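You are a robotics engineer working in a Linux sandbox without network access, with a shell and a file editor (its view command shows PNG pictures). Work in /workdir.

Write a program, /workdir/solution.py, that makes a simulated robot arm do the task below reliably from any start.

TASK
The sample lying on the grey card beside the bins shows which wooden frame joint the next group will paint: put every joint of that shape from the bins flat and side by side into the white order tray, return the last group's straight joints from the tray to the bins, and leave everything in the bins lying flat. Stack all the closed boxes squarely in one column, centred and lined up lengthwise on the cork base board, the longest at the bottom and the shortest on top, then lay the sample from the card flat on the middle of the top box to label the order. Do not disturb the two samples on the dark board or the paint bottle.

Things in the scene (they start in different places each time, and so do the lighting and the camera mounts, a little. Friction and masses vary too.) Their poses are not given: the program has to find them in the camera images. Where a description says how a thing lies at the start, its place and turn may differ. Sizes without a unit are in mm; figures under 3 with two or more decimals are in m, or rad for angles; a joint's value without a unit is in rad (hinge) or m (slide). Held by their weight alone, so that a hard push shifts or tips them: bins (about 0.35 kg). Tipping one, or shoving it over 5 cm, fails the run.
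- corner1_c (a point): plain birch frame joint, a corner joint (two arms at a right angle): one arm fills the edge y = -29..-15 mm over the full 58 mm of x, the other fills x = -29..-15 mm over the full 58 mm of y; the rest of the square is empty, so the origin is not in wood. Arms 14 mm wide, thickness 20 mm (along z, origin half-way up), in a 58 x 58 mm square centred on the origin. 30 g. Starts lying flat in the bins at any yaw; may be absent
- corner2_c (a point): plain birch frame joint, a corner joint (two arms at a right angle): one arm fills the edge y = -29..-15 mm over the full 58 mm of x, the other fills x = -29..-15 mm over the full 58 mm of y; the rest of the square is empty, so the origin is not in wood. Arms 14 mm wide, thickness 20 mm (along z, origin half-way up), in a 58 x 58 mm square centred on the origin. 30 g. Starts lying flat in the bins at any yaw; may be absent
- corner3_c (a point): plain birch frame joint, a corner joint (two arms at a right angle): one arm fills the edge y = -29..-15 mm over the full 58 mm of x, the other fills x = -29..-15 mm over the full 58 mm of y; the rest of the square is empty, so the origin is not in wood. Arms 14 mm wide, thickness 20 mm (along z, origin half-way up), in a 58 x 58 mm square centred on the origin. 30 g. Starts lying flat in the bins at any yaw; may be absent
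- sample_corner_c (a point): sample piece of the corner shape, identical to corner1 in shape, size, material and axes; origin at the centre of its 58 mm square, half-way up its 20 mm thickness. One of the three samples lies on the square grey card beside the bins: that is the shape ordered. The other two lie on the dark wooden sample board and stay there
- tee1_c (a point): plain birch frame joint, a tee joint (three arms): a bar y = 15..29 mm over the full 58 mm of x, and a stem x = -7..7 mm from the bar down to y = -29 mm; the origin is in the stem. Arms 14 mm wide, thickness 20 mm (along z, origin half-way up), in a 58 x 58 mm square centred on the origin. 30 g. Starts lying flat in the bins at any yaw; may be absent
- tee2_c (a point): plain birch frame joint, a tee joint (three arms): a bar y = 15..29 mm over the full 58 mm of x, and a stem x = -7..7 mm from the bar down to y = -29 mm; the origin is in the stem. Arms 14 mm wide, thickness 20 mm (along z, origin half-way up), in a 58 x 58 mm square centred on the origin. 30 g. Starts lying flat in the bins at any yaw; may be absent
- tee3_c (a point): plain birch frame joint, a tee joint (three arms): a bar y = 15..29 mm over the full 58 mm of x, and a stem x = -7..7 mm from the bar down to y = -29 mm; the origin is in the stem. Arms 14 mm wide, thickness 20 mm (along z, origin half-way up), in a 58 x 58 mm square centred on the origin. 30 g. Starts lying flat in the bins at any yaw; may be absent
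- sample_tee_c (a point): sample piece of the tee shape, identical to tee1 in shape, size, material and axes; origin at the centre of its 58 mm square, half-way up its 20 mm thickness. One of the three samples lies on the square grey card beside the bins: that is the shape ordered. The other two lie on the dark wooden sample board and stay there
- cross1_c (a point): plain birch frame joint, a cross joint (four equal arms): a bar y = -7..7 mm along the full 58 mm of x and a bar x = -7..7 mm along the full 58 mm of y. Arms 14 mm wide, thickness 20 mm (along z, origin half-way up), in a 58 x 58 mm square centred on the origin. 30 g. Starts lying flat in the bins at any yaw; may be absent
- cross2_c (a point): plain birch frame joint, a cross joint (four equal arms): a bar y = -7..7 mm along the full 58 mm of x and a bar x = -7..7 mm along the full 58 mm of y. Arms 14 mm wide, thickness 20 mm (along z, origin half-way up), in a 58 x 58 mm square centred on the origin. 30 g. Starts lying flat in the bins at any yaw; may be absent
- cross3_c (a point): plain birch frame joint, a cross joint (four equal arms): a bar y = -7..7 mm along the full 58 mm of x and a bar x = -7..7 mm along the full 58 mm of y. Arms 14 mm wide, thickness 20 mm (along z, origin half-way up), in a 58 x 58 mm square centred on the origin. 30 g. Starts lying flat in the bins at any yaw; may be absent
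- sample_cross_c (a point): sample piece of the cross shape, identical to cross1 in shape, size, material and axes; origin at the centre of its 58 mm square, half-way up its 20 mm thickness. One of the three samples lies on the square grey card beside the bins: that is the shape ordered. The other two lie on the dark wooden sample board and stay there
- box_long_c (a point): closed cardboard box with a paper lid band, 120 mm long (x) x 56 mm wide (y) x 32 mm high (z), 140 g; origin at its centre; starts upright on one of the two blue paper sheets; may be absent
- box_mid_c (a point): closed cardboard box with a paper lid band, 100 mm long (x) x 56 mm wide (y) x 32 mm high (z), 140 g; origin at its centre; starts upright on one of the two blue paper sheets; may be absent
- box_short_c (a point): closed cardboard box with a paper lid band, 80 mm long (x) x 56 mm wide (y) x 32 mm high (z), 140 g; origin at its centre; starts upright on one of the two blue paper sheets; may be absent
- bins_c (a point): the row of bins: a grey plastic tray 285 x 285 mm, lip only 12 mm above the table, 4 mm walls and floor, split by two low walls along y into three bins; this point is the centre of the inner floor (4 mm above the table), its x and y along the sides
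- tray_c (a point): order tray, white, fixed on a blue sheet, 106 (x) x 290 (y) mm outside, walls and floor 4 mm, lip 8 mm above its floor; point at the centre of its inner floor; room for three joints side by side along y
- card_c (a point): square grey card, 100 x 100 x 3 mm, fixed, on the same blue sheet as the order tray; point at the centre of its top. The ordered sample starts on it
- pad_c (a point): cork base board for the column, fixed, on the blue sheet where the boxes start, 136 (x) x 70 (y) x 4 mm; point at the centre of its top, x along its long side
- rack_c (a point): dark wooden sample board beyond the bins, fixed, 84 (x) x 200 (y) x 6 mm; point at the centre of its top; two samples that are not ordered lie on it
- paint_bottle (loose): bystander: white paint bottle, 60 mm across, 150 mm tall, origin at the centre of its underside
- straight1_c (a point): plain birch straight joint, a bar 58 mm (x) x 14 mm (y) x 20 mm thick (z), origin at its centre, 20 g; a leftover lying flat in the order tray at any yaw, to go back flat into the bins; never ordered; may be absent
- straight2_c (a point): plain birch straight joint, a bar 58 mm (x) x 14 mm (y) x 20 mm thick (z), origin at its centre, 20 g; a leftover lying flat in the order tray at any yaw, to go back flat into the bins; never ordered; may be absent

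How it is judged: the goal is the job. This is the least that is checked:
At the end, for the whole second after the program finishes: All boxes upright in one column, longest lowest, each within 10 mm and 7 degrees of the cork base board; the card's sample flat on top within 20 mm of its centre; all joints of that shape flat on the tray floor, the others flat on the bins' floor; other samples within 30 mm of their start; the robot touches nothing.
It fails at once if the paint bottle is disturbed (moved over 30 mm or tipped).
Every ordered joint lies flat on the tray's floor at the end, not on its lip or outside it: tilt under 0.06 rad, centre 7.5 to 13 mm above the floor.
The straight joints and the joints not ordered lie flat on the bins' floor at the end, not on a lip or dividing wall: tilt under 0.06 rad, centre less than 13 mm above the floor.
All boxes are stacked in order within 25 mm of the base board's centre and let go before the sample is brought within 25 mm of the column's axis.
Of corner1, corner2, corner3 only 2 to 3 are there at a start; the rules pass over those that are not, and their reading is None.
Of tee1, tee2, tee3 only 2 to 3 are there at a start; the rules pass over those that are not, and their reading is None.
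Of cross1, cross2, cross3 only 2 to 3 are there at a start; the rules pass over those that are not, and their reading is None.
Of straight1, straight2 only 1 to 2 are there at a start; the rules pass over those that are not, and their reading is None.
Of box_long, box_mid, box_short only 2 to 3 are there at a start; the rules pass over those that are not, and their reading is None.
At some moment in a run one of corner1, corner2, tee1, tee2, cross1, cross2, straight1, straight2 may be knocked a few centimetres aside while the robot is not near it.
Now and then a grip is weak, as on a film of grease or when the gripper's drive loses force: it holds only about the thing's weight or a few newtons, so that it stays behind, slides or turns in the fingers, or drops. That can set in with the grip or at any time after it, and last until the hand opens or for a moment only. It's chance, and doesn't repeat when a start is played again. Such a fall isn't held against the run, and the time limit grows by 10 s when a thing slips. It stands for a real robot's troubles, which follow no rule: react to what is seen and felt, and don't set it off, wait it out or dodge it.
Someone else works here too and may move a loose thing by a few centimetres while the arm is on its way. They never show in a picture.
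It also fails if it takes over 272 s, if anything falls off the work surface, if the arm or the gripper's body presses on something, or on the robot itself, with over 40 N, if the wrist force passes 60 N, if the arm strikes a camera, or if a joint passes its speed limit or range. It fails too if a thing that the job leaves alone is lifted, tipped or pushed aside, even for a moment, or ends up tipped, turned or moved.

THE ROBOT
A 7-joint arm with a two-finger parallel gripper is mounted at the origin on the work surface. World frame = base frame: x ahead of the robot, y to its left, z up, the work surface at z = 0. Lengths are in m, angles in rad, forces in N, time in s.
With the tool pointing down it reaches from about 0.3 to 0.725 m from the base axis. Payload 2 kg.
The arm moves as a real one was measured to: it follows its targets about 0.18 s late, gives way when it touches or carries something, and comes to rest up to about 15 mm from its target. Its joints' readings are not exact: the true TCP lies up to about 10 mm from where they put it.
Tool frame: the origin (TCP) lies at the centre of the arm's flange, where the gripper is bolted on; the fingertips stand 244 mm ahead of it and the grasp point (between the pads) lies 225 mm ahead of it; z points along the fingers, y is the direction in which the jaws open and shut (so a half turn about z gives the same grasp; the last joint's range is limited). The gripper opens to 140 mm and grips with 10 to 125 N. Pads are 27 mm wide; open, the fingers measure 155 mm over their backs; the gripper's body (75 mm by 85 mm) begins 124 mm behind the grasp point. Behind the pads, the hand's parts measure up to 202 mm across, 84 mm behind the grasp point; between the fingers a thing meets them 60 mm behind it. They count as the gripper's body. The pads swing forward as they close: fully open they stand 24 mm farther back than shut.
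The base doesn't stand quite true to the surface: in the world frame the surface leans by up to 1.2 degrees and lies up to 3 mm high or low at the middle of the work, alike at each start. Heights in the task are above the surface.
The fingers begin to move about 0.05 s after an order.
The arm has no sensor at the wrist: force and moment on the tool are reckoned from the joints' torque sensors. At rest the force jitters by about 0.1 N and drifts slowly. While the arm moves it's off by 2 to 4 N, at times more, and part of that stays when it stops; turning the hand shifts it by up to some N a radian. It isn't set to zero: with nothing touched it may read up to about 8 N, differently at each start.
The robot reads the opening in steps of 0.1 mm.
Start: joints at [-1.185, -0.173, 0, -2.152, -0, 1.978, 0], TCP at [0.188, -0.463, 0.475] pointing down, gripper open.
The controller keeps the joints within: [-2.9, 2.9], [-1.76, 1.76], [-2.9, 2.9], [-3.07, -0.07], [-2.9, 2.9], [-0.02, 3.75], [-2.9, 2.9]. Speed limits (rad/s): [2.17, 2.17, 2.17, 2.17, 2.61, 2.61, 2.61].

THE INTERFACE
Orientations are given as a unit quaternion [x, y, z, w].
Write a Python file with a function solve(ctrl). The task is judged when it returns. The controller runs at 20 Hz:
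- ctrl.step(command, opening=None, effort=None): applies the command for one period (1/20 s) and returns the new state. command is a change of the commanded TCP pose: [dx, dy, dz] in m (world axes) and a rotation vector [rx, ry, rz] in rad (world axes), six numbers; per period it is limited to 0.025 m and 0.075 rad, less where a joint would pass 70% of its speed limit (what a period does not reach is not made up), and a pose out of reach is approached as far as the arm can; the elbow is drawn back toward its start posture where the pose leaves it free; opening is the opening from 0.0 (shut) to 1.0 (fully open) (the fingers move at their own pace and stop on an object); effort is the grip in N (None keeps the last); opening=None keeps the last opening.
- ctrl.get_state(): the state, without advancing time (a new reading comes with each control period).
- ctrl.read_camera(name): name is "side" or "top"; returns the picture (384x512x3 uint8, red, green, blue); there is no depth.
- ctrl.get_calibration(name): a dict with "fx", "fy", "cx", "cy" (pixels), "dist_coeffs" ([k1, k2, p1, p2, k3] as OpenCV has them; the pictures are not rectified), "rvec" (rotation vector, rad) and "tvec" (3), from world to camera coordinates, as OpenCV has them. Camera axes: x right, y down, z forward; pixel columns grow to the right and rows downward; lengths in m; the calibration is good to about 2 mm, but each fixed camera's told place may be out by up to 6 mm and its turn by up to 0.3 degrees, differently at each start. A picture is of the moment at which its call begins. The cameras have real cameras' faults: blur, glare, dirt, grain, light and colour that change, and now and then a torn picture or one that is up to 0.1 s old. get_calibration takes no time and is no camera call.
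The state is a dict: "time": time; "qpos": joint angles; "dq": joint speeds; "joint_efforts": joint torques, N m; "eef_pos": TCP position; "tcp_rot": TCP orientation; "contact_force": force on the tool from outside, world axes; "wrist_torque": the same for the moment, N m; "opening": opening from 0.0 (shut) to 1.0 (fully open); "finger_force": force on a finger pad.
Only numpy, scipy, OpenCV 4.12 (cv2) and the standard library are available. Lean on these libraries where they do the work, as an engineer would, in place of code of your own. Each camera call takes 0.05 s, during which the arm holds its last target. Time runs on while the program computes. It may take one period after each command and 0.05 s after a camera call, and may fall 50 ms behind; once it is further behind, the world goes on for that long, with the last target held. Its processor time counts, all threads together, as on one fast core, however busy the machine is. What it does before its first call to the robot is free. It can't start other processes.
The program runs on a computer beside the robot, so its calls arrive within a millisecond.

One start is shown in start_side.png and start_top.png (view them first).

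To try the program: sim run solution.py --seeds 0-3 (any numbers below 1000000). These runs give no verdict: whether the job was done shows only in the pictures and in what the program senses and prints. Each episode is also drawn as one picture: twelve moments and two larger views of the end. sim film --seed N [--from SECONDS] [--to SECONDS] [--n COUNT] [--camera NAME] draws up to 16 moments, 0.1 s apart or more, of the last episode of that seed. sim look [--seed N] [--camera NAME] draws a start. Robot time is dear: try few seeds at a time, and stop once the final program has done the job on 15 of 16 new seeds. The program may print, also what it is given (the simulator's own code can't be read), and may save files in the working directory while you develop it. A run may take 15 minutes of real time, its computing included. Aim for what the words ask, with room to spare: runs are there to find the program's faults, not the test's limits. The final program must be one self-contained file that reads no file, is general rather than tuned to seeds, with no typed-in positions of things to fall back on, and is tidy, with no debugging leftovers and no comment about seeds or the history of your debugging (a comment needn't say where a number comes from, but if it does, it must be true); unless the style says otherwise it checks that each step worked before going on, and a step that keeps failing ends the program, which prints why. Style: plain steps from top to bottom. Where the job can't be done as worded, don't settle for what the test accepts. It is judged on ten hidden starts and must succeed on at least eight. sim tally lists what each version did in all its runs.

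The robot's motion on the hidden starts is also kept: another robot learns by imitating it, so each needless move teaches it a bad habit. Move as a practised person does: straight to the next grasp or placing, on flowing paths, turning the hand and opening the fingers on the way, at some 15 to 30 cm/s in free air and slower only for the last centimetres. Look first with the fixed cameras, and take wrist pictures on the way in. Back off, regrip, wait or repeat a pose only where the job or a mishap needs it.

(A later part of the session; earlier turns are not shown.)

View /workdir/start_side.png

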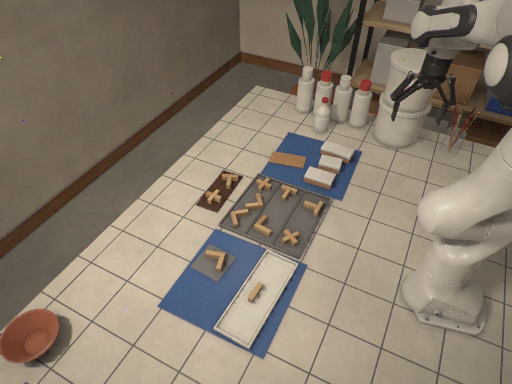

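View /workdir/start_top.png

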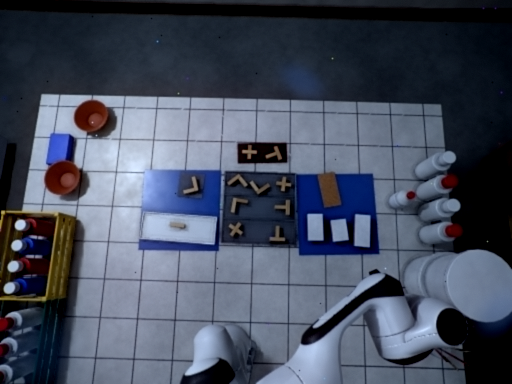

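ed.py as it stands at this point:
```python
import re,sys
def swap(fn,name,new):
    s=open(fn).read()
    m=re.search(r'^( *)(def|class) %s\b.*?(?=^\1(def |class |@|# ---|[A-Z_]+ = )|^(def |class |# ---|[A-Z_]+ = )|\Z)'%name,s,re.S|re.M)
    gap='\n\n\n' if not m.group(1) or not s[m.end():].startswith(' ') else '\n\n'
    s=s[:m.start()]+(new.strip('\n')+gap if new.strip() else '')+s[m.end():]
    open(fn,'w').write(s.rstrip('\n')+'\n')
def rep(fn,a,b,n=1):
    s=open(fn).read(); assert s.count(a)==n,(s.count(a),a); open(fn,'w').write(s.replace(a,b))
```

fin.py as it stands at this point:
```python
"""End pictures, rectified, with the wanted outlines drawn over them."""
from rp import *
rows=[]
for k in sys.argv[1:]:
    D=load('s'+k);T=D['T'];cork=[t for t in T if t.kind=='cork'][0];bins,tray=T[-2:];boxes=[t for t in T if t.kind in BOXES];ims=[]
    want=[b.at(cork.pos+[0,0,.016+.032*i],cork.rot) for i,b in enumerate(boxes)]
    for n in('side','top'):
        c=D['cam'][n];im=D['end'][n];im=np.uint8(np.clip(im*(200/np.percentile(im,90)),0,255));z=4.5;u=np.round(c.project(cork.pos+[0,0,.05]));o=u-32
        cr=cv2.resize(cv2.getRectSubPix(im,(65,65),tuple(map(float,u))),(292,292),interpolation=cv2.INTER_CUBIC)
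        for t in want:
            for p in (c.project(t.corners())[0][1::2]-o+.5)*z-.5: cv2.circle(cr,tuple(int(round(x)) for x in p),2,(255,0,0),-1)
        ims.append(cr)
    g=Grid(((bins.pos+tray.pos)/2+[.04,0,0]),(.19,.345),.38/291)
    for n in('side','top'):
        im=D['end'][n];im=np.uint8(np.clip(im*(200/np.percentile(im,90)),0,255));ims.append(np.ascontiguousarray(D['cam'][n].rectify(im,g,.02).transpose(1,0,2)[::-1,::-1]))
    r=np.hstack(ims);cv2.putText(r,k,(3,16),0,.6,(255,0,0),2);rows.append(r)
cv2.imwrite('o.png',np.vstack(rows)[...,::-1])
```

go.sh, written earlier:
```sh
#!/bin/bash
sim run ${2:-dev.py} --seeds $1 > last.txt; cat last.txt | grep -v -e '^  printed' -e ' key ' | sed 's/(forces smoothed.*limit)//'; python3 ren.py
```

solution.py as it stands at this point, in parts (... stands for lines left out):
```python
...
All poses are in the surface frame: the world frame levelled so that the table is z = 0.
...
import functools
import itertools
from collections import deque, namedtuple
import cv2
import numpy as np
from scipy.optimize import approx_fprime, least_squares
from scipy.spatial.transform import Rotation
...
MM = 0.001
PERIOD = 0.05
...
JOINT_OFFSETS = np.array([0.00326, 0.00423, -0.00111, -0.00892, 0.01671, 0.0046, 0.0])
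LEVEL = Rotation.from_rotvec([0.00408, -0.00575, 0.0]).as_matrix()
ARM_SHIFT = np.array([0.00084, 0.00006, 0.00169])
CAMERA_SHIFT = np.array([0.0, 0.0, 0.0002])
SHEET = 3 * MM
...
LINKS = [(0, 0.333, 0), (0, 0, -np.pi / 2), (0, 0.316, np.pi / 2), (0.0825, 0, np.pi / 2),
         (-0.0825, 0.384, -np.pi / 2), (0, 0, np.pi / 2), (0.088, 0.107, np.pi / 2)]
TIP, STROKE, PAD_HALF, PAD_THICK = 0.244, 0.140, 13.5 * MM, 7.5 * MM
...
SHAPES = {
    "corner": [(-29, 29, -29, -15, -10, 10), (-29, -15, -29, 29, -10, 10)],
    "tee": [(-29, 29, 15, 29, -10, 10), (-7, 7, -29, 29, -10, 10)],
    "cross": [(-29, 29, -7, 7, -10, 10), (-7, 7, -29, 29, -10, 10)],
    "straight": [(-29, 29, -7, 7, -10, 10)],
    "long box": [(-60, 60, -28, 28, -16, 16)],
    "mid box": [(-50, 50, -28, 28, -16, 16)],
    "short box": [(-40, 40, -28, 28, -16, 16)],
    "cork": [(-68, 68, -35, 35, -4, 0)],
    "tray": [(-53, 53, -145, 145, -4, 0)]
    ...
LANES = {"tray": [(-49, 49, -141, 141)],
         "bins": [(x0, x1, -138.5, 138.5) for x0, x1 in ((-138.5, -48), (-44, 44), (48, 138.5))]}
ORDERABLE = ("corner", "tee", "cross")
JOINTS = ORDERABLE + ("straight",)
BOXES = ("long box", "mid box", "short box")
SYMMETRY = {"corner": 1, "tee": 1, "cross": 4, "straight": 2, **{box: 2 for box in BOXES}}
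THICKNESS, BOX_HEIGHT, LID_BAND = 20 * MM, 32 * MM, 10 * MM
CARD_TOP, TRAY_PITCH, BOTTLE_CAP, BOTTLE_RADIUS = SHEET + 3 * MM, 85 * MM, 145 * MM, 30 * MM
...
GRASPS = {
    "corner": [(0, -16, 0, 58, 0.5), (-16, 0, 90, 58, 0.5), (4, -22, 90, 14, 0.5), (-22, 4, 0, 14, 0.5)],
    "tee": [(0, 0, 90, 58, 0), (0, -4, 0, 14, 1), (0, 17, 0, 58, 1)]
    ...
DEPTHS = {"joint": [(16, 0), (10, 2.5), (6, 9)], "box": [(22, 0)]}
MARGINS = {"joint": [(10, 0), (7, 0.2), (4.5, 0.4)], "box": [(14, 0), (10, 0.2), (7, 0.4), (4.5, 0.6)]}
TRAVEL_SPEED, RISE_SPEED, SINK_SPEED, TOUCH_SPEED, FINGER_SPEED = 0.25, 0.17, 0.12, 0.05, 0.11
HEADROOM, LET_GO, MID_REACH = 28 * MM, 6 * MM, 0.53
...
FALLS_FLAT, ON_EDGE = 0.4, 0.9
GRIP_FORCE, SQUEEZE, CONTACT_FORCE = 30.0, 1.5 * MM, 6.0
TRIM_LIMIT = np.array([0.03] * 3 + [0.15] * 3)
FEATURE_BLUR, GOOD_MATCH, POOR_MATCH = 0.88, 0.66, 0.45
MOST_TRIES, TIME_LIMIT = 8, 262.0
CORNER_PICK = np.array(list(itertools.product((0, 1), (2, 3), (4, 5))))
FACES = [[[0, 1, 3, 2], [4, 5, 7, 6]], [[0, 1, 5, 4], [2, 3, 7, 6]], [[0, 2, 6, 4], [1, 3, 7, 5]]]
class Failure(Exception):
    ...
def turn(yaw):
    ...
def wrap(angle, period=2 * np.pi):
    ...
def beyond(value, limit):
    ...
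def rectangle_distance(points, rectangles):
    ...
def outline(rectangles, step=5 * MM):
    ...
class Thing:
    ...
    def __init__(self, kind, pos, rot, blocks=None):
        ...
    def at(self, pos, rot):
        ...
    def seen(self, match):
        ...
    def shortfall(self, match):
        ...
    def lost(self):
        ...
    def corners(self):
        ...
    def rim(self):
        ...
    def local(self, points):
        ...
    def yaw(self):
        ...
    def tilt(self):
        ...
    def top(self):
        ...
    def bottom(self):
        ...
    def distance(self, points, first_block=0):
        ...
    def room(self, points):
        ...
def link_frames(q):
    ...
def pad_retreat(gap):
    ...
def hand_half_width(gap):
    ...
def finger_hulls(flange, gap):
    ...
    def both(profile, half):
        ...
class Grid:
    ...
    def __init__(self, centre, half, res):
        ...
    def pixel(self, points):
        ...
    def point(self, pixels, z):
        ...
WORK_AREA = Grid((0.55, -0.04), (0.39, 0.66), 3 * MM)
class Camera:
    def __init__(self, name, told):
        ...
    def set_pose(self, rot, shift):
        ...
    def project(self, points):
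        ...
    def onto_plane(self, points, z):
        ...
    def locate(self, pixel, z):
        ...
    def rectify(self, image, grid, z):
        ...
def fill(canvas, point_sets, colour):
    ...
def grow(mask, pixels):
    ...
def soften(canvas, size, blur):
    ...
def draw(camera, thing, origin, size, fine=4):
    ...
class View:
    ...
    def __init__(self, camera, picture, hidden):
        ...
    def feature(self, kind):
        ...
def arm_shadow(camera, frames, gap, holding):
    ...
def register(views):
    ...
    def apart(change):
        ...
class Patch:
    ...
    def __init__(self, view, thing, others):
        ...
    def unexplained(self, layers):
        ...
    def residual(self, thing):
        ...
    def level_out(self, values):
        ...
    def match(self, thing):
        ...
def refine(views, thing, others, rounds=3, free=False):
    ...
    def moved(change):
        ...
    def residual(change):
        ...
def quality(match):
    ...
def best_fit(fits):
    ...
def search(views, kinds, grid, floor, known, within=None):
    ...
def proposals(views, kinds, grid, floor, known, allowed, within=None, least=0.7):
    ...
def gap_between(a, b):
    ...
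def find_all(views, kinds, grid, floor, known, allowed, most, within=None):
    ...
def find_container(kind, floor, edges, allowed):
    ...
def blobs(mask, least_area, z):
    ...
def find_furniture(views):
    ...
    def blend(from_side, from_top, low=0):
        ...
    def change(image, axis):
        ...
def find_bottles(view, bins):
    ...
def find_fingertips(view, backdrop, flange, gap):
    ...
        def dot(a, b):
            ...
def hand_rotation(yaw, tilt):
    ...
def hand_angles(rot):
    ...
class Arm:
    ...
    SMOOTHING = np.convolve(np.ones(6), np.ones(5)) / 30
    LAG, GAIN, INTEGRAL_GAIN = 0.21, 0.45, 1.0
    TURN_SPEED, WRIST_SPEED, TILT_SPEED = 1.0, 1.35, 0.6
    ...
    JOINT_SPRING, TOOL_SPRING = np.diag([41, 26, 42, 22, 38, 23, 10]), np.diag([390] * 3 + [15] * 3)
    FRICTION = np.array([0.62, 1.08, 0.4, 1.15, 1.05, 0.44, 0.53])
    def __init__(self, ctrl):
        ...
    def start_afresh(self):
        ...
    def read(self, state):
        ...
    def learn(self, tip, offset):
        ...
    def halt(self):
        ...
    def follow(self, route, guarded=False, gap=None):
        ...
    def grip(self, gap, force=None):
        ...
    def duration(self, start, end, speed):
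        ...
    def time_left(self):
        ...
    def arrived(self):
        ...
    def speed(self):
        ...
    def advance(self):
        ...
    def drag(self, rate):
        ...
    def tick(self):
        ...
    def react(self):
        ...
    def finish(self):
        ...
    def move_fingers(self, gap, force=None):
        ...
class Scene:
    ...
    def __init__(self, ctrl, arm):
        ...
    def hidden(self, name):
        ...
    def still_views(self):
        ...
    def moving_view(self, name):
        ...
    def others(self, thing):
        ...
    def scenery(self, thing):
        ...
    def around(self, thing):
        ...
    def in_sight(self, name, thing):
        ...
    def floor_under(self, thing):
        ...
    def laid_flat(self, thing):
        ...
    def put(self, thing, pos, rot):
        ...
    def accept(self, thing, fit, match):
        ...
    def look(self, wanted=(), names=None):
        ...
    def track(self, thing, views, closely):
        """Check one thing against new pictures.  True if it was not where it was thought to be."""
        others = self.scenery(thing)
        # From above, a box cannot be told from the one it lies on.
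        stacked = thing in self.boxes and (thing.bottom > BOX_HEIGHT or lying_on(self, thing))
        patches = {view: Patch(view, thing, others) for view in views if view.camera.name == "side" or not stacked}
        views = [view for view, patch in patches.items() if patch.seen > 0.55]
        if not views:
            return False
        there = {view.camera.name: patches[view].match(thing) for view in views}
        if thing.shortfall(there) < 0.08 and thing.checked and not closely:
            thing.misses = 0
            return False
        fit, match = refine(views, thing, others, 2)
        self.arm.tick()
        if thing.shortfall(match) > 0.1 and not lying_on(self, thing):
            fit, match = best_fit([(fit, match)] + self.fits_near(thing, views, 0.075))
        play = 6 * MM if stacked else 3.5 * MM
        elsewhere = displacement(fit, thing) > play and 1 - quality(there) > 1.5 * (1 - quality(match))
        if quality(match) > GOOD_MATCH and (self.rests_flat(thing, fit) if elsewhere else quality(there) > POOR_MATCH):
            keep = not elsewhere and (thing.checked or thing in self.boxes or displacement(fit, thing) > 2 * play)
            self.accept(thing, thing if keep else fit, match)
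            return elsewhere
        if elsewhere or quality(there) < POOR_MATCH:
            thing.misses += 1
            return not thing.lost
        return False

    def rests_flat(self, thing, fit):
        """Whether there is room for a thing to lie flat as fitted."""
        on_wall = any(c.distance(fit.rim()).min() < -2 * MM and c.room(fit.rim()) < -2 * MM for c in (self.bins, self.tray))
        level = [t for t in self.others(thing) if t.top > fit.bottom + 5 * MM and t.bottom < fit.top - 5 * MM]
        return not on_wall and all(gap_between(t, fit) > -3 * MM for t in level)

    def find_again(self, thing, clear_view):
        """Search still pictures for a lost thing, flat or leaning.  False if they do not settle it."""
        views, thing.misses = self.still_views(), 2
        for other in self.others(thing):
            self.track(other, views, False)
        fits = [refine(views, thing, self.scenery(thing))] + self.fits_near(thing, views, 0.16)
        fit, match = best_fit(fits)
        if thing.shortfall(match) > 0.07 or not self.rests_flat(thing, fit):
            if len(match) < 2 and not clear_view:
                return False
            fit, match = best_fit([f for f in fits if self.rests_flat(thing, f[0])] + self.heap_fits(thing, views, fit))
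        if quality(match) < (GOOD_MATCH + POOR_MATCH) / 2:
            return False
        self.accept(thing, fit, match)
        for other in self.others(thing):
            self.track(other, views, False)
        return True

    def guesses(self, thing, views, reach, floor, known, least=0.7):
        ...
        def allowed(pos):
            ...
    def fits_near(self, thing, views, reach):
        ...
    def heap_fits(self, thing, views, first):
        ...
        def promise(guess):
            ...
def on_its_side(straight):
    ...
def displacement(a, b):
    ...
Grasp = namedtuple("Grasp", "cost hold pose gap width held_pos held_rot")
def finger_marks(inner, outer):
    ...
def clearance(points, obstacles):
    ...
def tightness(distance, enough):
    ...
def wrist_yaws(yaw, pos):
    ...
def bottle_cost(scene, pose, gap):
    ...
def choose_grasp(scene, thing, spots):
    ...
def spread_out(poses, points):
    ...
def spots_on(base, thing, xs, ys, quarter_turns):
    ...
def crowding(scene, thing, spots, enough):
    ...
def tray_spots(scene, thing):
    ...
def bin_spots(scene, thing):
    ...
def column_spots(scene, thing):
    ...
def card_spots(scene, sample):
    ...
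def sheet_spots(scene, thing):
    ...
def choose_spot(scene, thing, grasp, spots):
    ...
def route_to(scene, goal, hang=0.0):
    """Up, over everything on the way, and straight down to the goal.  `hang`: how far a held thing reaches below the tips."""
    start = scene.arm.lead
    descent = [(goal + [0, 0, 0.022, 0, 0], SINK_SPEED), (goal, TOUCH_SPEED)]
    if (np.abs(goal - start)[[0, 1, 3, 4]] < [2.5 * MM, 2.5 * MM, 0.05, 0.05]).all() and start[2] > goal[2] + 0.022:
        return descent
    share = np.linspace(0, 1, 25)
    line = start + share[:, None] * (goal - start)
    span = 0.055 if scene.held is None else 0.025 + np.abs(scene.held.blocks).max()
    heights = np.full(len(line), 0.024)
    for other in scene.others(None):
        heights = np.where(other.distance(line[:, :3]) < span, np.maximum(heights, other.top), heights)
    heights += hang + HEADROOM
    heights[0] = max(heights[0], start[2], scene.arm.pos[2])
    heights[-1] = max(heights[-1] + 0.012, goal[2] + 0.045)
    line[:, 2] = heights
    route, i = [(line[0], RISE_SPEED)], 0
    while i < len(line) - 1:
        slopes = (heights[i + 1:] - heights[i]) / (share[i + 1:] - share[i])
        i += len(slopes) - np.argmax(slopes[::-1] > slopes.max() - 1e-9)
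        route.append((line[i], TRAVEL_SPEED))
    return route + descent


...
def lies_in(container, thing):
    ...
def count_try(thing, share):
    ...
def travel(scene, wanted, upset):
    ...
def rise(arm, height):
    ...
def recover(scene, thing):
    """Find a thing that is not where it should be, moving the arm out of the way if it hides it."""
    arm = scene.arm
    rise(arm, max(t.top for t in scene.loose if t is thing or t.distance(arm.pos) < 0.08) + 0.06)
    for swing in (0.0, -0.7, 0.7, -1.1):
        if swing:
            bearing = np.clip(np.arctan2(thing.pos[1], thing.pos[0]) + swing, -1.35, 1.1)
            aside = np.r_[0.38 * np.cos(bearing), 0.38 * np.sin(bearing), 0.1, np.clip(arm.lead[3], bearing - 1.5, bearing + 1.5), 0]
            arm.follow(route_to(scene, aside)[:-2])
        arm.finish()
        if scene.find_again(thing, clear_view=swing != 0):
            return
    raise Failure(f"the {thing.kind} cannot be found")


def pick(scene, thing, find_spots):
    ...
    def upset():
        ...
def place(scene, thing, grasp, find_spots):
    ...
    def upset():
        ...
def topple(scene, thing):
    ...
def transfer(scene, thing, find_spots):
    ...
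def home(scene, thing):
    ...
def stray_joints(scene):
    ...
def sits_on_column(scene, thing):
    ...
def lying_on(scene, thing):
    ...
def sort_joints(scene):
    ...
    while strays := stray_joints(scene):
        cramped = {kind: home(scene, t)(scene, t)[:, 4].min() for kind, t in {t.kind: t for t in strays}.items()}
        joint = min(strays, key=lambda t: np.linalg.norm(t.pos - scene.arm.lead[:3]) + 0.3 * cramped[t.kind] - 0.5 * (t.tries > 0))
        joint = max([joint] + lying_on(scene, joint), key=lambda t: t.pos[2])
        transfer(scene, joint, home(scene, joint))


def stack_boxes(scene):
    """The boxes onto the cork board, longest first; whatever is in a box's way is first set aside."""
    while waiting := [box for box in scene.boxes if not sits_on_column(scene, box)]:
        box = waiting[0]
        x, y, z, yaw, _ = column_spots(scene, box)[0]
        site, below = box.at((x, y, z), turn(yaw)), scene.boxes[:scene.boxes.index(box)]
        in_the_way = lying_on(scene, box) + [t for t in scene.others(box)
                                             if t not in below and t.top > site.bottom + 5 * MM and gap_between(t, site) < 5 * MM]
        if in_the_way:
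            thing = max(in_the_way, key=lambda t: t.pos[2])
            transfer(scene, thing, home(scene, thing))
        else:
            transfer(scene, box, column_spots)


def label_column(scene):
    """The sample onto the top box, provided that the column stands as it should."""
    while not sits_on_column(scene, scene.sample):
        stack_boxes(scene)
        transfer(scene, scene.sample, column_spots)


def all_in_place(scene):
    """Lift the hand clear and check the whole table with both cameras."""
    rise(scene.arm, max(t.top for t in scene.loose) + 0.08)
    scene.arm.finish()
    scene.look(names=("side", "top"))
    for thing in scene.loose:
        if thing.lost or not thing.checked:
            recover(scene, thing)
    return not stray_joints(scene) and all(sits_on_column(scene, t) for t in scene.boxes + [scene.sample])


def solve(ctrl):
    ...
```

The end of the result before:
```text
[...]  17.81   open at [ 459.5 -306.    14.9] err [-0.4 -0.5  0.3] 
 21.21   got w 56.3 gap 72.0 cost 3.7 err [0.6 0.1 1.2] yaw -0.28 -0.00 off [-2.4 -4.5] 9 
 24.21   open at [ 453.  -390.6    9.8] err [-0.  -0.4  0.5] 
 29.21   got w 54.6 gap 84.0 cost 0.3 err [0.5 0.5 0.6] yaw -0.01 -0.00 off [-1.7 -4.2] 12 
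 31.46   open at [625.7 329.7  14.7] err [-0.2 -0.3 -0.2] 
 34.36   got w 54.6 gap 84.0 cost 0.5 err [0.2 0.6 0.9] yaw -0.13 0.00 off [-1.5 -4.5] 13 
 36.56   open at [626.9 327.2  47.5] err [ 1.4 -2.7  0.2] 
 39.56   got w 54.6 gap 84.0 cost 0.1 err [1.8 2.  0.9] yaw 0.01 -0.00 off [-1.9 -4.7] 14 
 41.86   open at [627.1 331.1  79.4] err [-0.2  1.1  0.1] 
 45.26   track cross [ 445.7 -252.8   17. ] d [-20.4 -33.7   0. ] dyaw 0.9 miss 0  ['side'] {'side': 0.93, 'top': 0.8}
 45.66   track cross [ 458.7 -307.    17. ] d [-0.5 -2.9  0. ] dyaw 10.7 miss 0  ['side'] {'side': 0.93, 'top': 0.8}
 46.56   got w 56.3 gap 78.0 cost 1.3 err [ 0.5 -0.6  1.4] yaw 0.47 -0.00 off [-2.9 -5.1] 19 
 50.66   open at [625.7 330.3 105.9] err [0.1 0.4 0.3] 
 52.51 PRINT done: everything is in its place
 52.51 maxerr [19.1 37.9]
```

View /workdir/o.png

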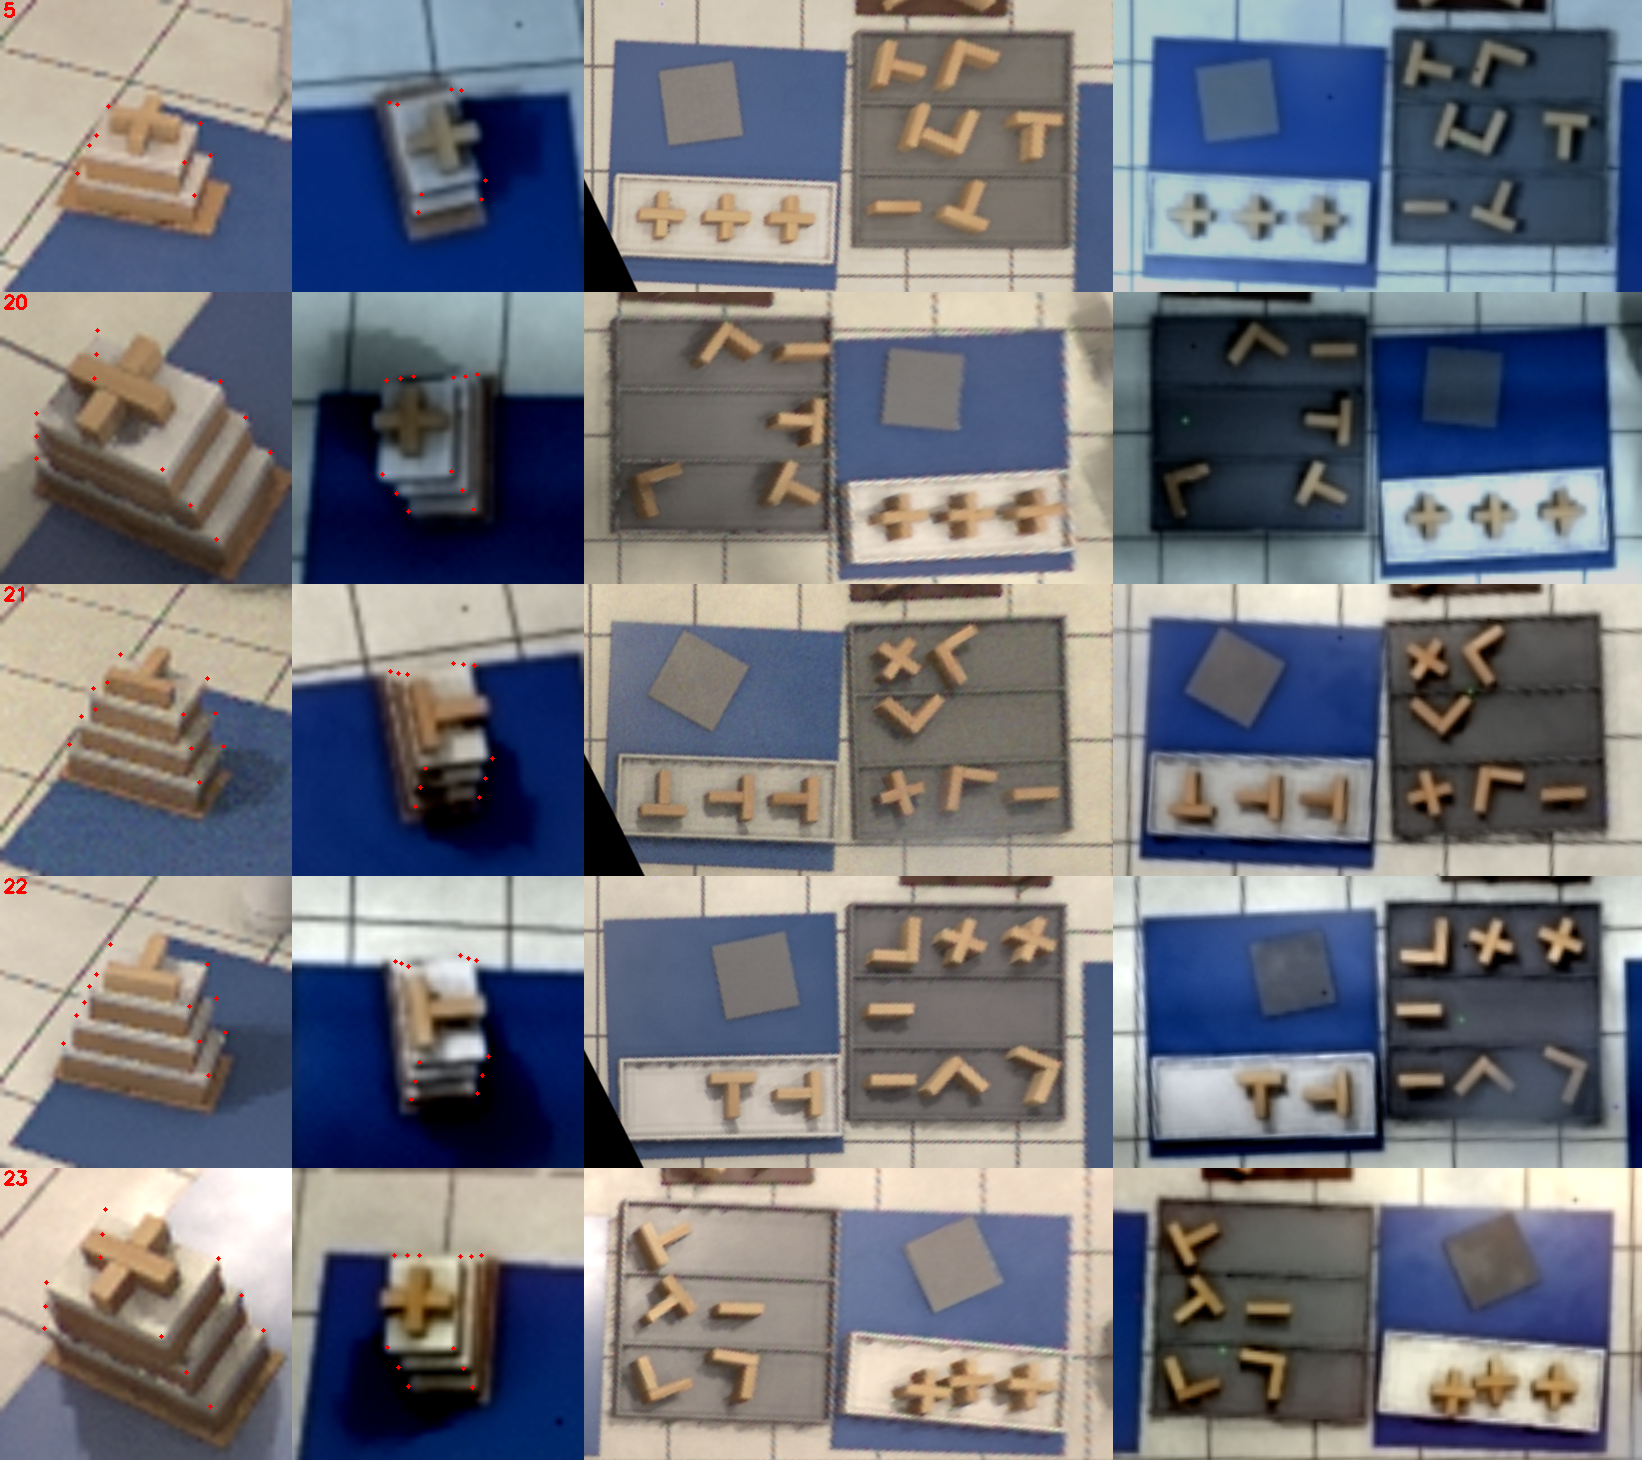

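```bash
cd /workdir && export OPENBLAS_NUM_THREADS=1 && cat > e13.py <<'EOF'
from ed import *
f='solution.py'
rep(f,"""    if (np.abs(goal - start)[[0, 1, 3, 4]] < [2.5 * MM, 2.5 * MM, 0.05, 0.05]).all() and start[2] > goal[2] + 0.022:
        return descent
""","""    already_over = (np.abs(goal - start)[[0, 1, 3, 4]] < [7 * MM, 7 * MM, 0.12, 0.05]).all()
    if already_over and scene.arm.pos[2] > goal[2] + 0.03:
        return descent
""")
rep(f,"if patch.seen > 0.55]","if patch.seen > (0.4 if stacked else 0.55)]")
rep(f,"        if thing.lost or not thing.checked:\n","        if thing.lost or not (thing.checked or lying_on(scene, thing)):\n")
EOF
python3 e13.py; cat >> x_edge.py <<'EOF'
# the thing is not where it was believed to be, and this shows only late
_pick,_track=S['pick'],S['Scene'].track
def pick2(scene,t,fs):
    G['blind']=None
    if t.tries==0 and G['rng'].random()<INJ.get('move',0):
        a=G['rng'].uniform(0,6.28);d=G['rng'].uniform(.02,.04);t.pos=t.pos+[d*np.cos(a),d*np.sin(a),0];t.rot=S['turn'](G['rng'].uniform(-.3,.3))@t.rot
        G['blind']=(t,G['rng'].choice([1.1,.45,-1]));say('  INJECT move',mm([d*np.cos(a),d*np.sin(a)]),G['blind'][1])
    r=_pick(scene,t,fs);G['blind']=None;return r
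def track2(s,t,v,c):
    b=G.get('blind')
    if b and b[0] is t and s.arm.time_left>b[1] and not t.lost: return False
    return _track(s,t,v,c)
S['pick'],S['Scene'].track=pick2,track2
def _stack(scene,_old=S['stack_boxes']):
    if not G.get('way') and INJ.get('way'):
        G['way']=1;S['transfer'](scene,scene.boxes[-1],lambda sc,b:S['spots_on'](sc.cork,b,[-.02],[0],(0,2)))
    _old(scene)
S['stack_boxes']=_stack
EOF
echo '{"aside":1,"extra":"x_edge.py","edge":1,"move":0.7,"way":1}' > inject.json; ./go.sh 24-26;  for k in 24 25 26; do echo == $k; grep -v -e "miss 0 first" -e "find_again" r/s$k.txt | cut -c1-150; done; python3 fin.py 24 25 26
```

View /workdir/o.png

```text
seed 24: ran (73.34 s, 1.69 s of it while the program computed)
  peaks : {'wrist_N': 33.3, 'joint_speed': 0.52}; upsets: ['tee1 knocked at 29.8 s']
    1.2 ordered: cross
    3.9 the fingers met something on the way down to the cross
    58.5 the cross slipped out of the fingers
    67.6 done: everything is in its place
seed 25: ran (66.78 s, 1.72 s of it while the program computed)
  peaks : {'wrist_N': 12.58, 'joint_speed': 0.49}
    1.2 ordered: cross
    16.4 the straight slipped out of the fingers
    31.0 the fingers closed to 24 mm on the straight, not 14 mm
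    34.8 the straight lies on its side
    60.8 stopped: the straight is still not in its place after 8 tries
seed 26: ran (82.76 s, 2.06 s of it while the program computed)
  peaks : {'wrist_N': 14.57, 'joint_speed': 0.52}; upsets: ['corner1 knocked at 54.6 s']
    1.2 ordered: cross
    5.2 the fingers closed to 14 mm on the cross, not 58 mm
    23.2 the fingers closed to 15 mm on the cross, not 58 mm
    28.2 the cross slipped out of the fingers
    44.9 the fingers closed to 60 mm on the short box, not 56 mm
    77.0 done: everything is in its place
seed 24 drawn, picture: /workdir/pics/film_73_24.png
seed 25 drawn, picture: /workdir/pics/film_73_25.png
seed 26 drawn, picture: /workdir/pics/film_73_26.png
3 run
== 24
  1.18 PRINT ordered: cross
  1.18   INJECT move [ -0.1 -26.2] -1.0
  1.18 pick cross [ 438.1 -152.4   14. ] tilt 0.00
  3.94 PRINT the fingers met something on the way down to the cross
  3.94 recover cross [ 438.1 -152.4   14. ] tilt 0.00 {'side': 0.98, 'top': 0.88}
  5.26   recovered cross [ 440.4 -127.4   14. ] tilt 0.00 {'side': 0.98, 'top': 0.88}
  5.26 pick straight [ 454.7 -285.1   17. ] tilt 0.00
  8.36   got w 12.4 gap 34.0 cost 2.9 err [ 1.  -0.1 -1.4] yaw 0.82 -0.00 off [-3.1  0.6] 6 
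 10.81   open at [ 618.5 -138.     6.8] err [0.4 0.1 0.2] 
 11.11 pick cross [ 440.4 -127.4   14. ] tilt 0.00
 13.62   got w 56.2 gap 78.0 cost 4.4 err [ 1.  -0.2 -0.3] yaw 0.75 -0.00 off [-3.1  0.7] 6 
 15.97   open at [ 447.4 -275.8   14.1] err [ 0.5 -0.4  0.2] 
 16.27   INJECT move [ -0.8 -27.2] 0.45
 16.27 pick straight [ 437.8 -441.2   17. ] tilt 0.00
 18.73   track straight [ 438.8 -414.2   17. ] d [ 1. 27.  0.] dyaw 14.4 miss 0  ['side'] {'side': 0.98, 'top': 0.87}
 18.98 pick straight [ 438.8 -414.2   17. ] tilt 0.00
 21.02   got w 12.3 gap 34.0 cost 1.1 err [ 0.3 -0.4  0.3] yaw -1.37 0.00 off [-2.1  0.2] 10 
 23.73   open at [ 431.7 -136.5    8.4] err [ 0.2 -0.  -0. ] 
 24.02 pick cross [528.1  46.8  14. ] tilt 0.00
 27.34   got w 56.3 gap 72.0 cost 2.2 err [1.  0.3 0.7] yaw -0.02 -0.00 off [-3.4  0.5] 12 
 30.59   open at [ 447.2 -361.1    9.2] err [-0.5 -0.7  0.3] 
 30.89   INJECT move [14.2 29.1] 0.45
 30.89 pick short box [474.9 259.4  19. ] tilt 0.00
 31.69   track tee [ 538.1 -149.1   14. ] d [ 12.  -21.1   0. ] dyaw -23.5 miss 0  ['side'] {'side': 0.89, 'top': 0.88}
 33.74   track tee [ 540.2 -152.8   14. ] d [ 2.1 -3.7  0. ] dyaw -6.3 miss 0  ['side', 'top'] {'side': 0.89, 'top': 0.9}
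 34.39   track short box [460.5 229.6  19. ] d [-14.3 -29.8   0. ] dyaw -1.4 miss 0  ['side'] {'side': 0.97, 'top': 0.98}
 34.59   INJECT move [  5.  -35.8] 1.1
 34.59 pick long box [450.8 280.8  19. ] tilt 0.00
 35.34   track long box [445.  316.6  19. ] d [-5.7 35.8  0. ] dyaw 5.7 miss 0  ['side'] {'side': 0.94, 'top': 0.92}
 35.59 pick long box [445.  316.6  19. ] tilt 0.00
 36.34   track long box [448.3 317.8  19. ] d [3.3 1.2 0. ] dyaw 2.6 miss 0  ['side'] {'side': 0.94, 'top': 0.92}
 36.54 pick long box [448.3 317.8  19. ] tilt 0.00
 38.94   got w 54.6 gap 76.0 cost 1.4 err [ 0.2  1.1 -0.5] yaw 0.18 -0.00 off [-4.6 -0.1] 15 
 41.24   open at [615.3 330.   14.2] err [ 0.9 -2.   0.3] 
 41.54   INJECT move [  6.9 -23.6] 1.1
 41.54 pick mid box [461.2 379.9  19. ] tilt 0.00
 42.59   track mid box [453.6 403.8  19. ] d [-7.6 23.8  0. ] dyaw -5.3 miss 0  ['side'] {'side': 0.95, 'top': 0.75}
 42.89 pick mid box [453.6 403.8  19. ] tilt 0.00
 44.89   got w 54.6 gap 84.0 cost 0.5 err [-0.2  1.4  0.5] yaw 0.09 -0.00 off [-4.9 -0.1] 15 
 47.09   open at [615.1 330.3  47. ] err [ 1.2 -1.9  0.1] 
 47.39 pick short box [460.5 229.6  19. ] tilt 0.00
 50.09   got w 54.6 gap 84.0 cost 0.5 err [2.1 1.3 0.8] yaw 0.05 -0.00 off [-4.2  0.2] 16 
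 52.39   open at [616.  332.8  79.3] err [-0.2  0.9  0.1] 
 52.69 pick cross [ 602.5 -384.7   16. ] tilt 0.00
 57.39   got w 56.3 gap 78.0 cost 1.5 err [0.2 0.3 1.3] yaw 0.44 -0.00 off [-2.7  1.1] 20 
 58.49 PRINT the cross slipped out of the fingers
 58.49 recover cross [ 602.5 -384.7   16. ] tilt 0.00 {'side': 0.9, 'top': 0.9}
 59.49   recovered cross [ 600.9 -380.6   16. ] tilt 0.00 {'side': 0.98, 'top': 0.9}
 59.49 pick cross [ 600.9 -380.6   16. ] tilt 0.00
 61.34   got w 56.4 gap 78.0 cost 1.1 err [ 0.9  0.6 -0.5] yaw 0.48 -0.00 off [-2.6  1.1] 21 
 65.69   open at [614.5 331.7 103.6] err [-0.5 -0.3 -0.1] 
 67.59 PRINT done: everything is in its place
 67.59 maxerr [18.9 48.4]
== 25
  1.19 PRINT ordered: cross
  1.19   INJECT move [  5.2 -29.8] 0.45
  1.19 pick cross [424.9 -66.1  14. ] tilt 0.00
  3.66   track cross [420.9 -40.6  14. ] d [-4.  25.5  0. ] dyaw -3.3 miss 0  ['side'] {'side': 0.92, 'top': 0.9}
  3.86   track cross [419.6 -36.1  14. ] d [-1.3  4.5  0. ] dyaw -3.0 miss 0  ['side'] {'side': 0.97, 'top': 0.9}
  4.11 pick cross [419.6 -36.1  14. ] tilt 0.00
  6.02   got w 56.2 gap 78.0 cost 3.2 err [ 1.   0.3 -0.5] yaw -0.45 -0.00 off [-3.1  1.1] 6 
  8.72   open at [ 410.1 -255.3   13.7] err [-0.4 -0.9  0.1] 
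  9.02   INJECT move [24.6 31. ] 0.45
  9.02 pick straight [ 439.8 -157.9   17. ] tilt 0.00
 11.92   track straight [ 414.2 -187.1   17. ] d [-25.6 -29.2   0. ] dyaw 3.5 miss 0  ['side'] {'side': 0.92, 'top': 0.93}
 12.17 pick straight [ 414.2 -187.1   17. ] tilt 0.00
 13.12   track straight [ 416.2 -190.7   17. ] d [ 2.  -3.6  0. ] dyaw 5.2 miss 0  ['side'] {'side': 0.95, 'top': 0.93}
 13.32 pick straight [ 416.2 -190.7   17. ] tilt 0.00
 15.22   got w 12.3 gap 34.0 cost 1.2 err [ 0.5  0.9 -0.3] yaw 0.72 -0.00 off [-3.4  1.5] 9 
 16.37 PRINT the straight slipped out of the fingers
 16.37 recover straight [ 416.2 -190.7   17. ] tilt 0.00 {'side': 0.9, 'top': 0.9}
 17.48   recovered straight [ 414.9 -190.5   17. ] tilt 0.00 {'side': 0.95, 'top': 0.9}
 17.48 pick straight [ 414.9 -190.5   17. ] tilt 0.00
 19.48   got w 12.4 gap 34.0 cost 1.7 err [ 0.2 -1.5 -1.2] yaw 0.83 -0.00 off [-3.4  1.5] 9 
 21.98   open at [411.1 -41.1   7. ] err [1.  0.5 0.1] 
 22.28   INJECT move [14.8 19.9] 1.1
 22.28 pick cross [614.7  66.2  14. ] tilt 0.00
 23.44   track cross [600.1  45.6  14. ] d [-14.7 -20.7   0. ] dyaw -0.7 miss 0  ['side'] {'side': 0.93, 'top': 0.9}
 23.74 pick cross [600.1  45.6  14. ] tilt 0.00
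 25.65   got w 56.3 gap 78.0 cost 0.4 err [0.3 0.6 0.7] yaw -0.30 -0.00 off [-3.5  2. ] 12 
 28.55   open at [ 410.5 -185.7   12.5] err [1.  0.  3.5] 
 28.85   INJECT move [-7.1 24.1] 0.45
 28.85 pick straight [ 414.9 -300.6   17. ] tilt 0.00
 31.00 PRINT the fingers closed to 24 mm on the straight, not 14 mm
 31.00   open at [ 414.7 -300.2    7.5] err [   5.2 -114.5   -1.4] 
 31.25 recover straight [ 414.9 -300.6   17. ] tilt 0.00 {'side': 0.98, 'top': 0.91}
 32.70   recovered straight [ 415.5 -318.6   17. ] tilt 0.00 {'side': 0.96, 'top': 0.91}
 32.70 pick straight [ 415.5 -318.6   17. ] tilt 0.00
 34.75 PRINT the straight lies on its side
 34.75   got w 18.1 gap 34.0 cost 9.8 err [ 0.7 -0.7 -0.6] yaw -1.27 0.00 off [-3.3  2.4] 15 
 37.05   open at [ 536.  -371.1    6.5] err [0.7 0.1 0.1] 
 37.35 pick straight [ 534.6 -370.7   10. ] tilt 1.57
 38.30 pick straight [ 542.1 -373.5   10. ] tilt 1.57
 41.65   got w 55.7 gap 78.0 cost 5.8 err [ 1.1 -5.3  1.9] yaw 0.97 -0.59 off [-3.4  2.6] 17 
 45.25   open at [ 561.6 -366.5   13.8] err [0.8 5.5 2.4] 
 45.55 pick straight [ 562.1 -370.    13. ] tilt 0.00
 48.30   got w 56.4 gap 78.0 cost 4.7 err [ 0.   3.1 -0.3] yaw 0.99 -0.00 off [-3.7  2.4] 19 
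 50.00   open at [ 564.  -366.3    4.3] err [0.4 1.6 0.5] 
 50.30 pick straight [ 562.1 -370.    13. ] tilt 0.00
 51.20 pick straight [ 563.1 -371.6   13. ] tilt 0.00
 52.60   got w 56.6 gap 78.0 cost 4.7 err [ 0.5 -2.3 -0.9] yaw 0.88 -0.00 off [-3.7  2.6] 21 
 54.35   open at [ 558.7 -373.5    4.1] err [-2.6 -2.3  0.8] 
 54.65 pick straight [ 562.1 -370.    13. ] tilt 0.00
 55.55 pick straight [ 561.7 -375.4   13. ] tilt 0.00
 56.95   got w 56.5 gap 78.0 cost 4.7 err [-0.9 -3.9 -0.9] yaw 0.98 -0.00 off [-3.5  2.9] 23 
 58.60   open at [ 557.7 -374.9    4.8] err [-2.4 -1.8  1.6] 
 58.90 pick straight [ 562.1 -370.    13. ] tilt 0.00
 60.75   got w 56.4 gap 78.0 cost 4.7 err [-0.7 -1.3  1.2] yaw 0.99 -0.00 off [-3.5  2.9] 24 
 60.75 PRINT stopped: the straight is still not in its place after 8 tries
 60.75 maxerr [17.1 46.6]
== 26
  1.17 PRINT ordered: cross
  1.17   INJECT move [ 27.5 -10.4] -1.0
  1.17 pick cross [446.3  15.4  14. ] tilt 0.00
  5.22 PRINT the fingers closed to 14 mm on the cross, not 58 mm
  5.87 recover cross [446.3  15.4  14. ] tilt 0.00 {'side': 0.98, 'top': 0.9}
  7.22   recovered cross [419.9  25.2  14. ] tilt 0.00 {'side': 0.97, 'top': 0.9}
  7.22 pick cross [419.9  25.2  14. ] tilt 0.00
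  8.93   got w 56.4 gap 72.0 cost 2.9 err [ 0.2 -0.3 -0.9] yaw -0.11 -0.00 off [-3.8  0.9] 2 
 12.08   open at [ 431.  -369.7    7.4] err [-1.1 -0.8  0.1] 
 12.38   INJECT move [  2.6 -22.5] 0.45
 12.38 pick straight [ 441.6 -305.7   17. ] tilt 0.00
 14.58   track straight [ 439.5 -284.1   17. ] d [-2.1 21.6  0. ] dyaw -2.9 miss 0  ['side'] {'side': 0.98, 'top': 0.82}
 14.83 pick straight [ 439.5 -284.1   17. ] tilt 0.00
 16.73   got w 12.3 gap 34.0 cost 1.0 err [-0.7 -0.4  0.2] yaw -1.53 0.00 off [-3.8  0.5] 4 
 19.28   open at [510.9 -59.5   8.3] err [ 0.4  0.8 -0. ] 
 19.58   INJECT move [ 30.9 -18.5] -1.0
 19.58 pick cross [ 543.4 -155.8   14. ] tilt 0.00
 23.19 PRINT the fingers closed to 15 mm on the cross, not 58 mm
 23.19   open at [ 544.2 -155.8   11.6] err [ 33.7 -95.6   3.3] 
 23.89 recover cross [ 543.4 -155.8   14. ] tilt 0.00 {'side': 0.97, 'top': 0.9}
 25.25   recovered cross [ 510.3 -148.2   14. ] tilt 0.00 {'side': 0.97, 'top': 0.9}
 25.25 pick cross [ 510.3 -148.2   14. ] tilt 0.00
 27.07   got w 56.4 gap 72.0 cost 2.9 err [ 0.3  0.2 -0.7] yaw -0.34 -0.00 off [-4.2  1. ] 5 
 28.17 PRINT the cross slipped out of the fingers
 28.17 recover cross [ 510.3 -148.2   14. ] tilt 0.00 {'side': 0.9, 'top': 0.9}
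 29.22   recovered cross [ 509.1 -150.5   14. ] tilt 0.00 {'side': 0.97, 'top': 0.9}
 29.22 pick cross [ 509.1 -150.5   14. ] tilt 0.00
 31.08   got w 56.1 gap 78.0 cost 2.9 err [ 1.3  1.1 -0.7] yaw -0.32 -0.00 off [-3.5  0.2] 7 
 33.33   open at [ 432.6 -284.4   13.6] err [ 0.2 -0.7  0.1] 
 33.63 pick cross [ 599.3 -143.    14. ] tilt 0.00
 36.23   got w 56.3 gap 72.0 cost 1.4 err [0.8 0.5 0.6] yaw 0.26 -0.00 off [-3.4  0.5] 8 
 39.28   open at [ 419.7 -454.6    9. ] err [-1.2 -1.2  0.2] 
 39.58   INJECT move [-34.2   7.8] -1.0
 39.58 pick short box [469.1 411.9  19. ] tilt 0.00
 41.83   track cross [ 423.4 -367.7   17. ] d [-3.2 -2.2  0. ] dyaw 1.4 miss 0  ['side', 'top'] {'side': 0.96, 'top': 0.82}
 44.88 PRINT the fingers closed to 60 mm on the short box, not 56 mm
 44.88   open at [469.4 411.9  10.8] err [ 48.4 865.2   2. ] 
 45.23 recover short box [469.1 411.9  19. ] tilt 0.00 {'side': 0.93, 'top': 0.97}
 46.73   recovered short box [500.7 417.6  19. ] tilt 0.00 {'side': 0.89, 'top': 0.97}
 46.73   INJECT move [ 29.5 -20.3] 1.1
 46.73 pick long box [511.  273.5  19. ] tilt 0.00
 48.08   track short box [503.1 414.2  19. ] d [ 2.5 -3.3  0. ] dyaw -4.6 miss 0  ['side'] {'side': 0.92, 'top': 0.97}
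 48.88   track long box [481.5 293.2  19. ] d [-29.4  19.7  -0. ] dyaw -2.8 miss 0  ['side'] {'side': 0.94, 'top': 0.99}
 49.13 pick long box [481.5 293.2  19. ] tilt 0.00
 52.73   got w 54.7 gap 84.0 cost 1.9 err [ 0.5  0.5 -0.7] yaw -0.09 0.00 off [-3.1 -2.1] 13 
 55.03   open at [637.  310.5  14. ] err [ 0.1 -0.6  0.2] 
 55.33 pick mid box [474.2 201.4  19. ] tilt 0.00
 58.03   got w 54.6 gap 84.0 cost 0.1 err [2.6 0.1 0.2] yaw 0.08 -0.00 off [-3.3 -1.7] 14 
 60.33   open at [639.2 312.2  46.9] err [0.  1.  0.3] 
 60.63 pick short box [503.1 414.2  19. ] tilt 0.00
 61.43   track corner [584.   16.2  14. ] d [ -8.8 -14.7   0. ] dyaw -8.9 miss 0  ['side'] {'side': 0.97, 'top': 0.97}
 64.08   got w 78.8 gap 108.0 cost 8.2 err [0.7 1.2 1.6] yaw 1.56 0.00 off [-3.6 -2.4] 15 
 66.33   open at [636.3 312.7  76. ] err [-0.2  0.4 -0.4] 
 66.63 pick cross [ 588.6 -354.9   16. ] tilt 0.00
 71.18   got w 56.3 gap 78.0 cost 1.9 err [ 0.2 -0.2  0.9] yaw 0.44 -0.00 off [-4.2  0.3] 19 
 75.38   open at [636.5 311.2 105.3] err [-0.1  0.1  0.2] 
 76.98 PRINT done: everything is in its place
 76.98 maxerr [19.4 56.4]
```

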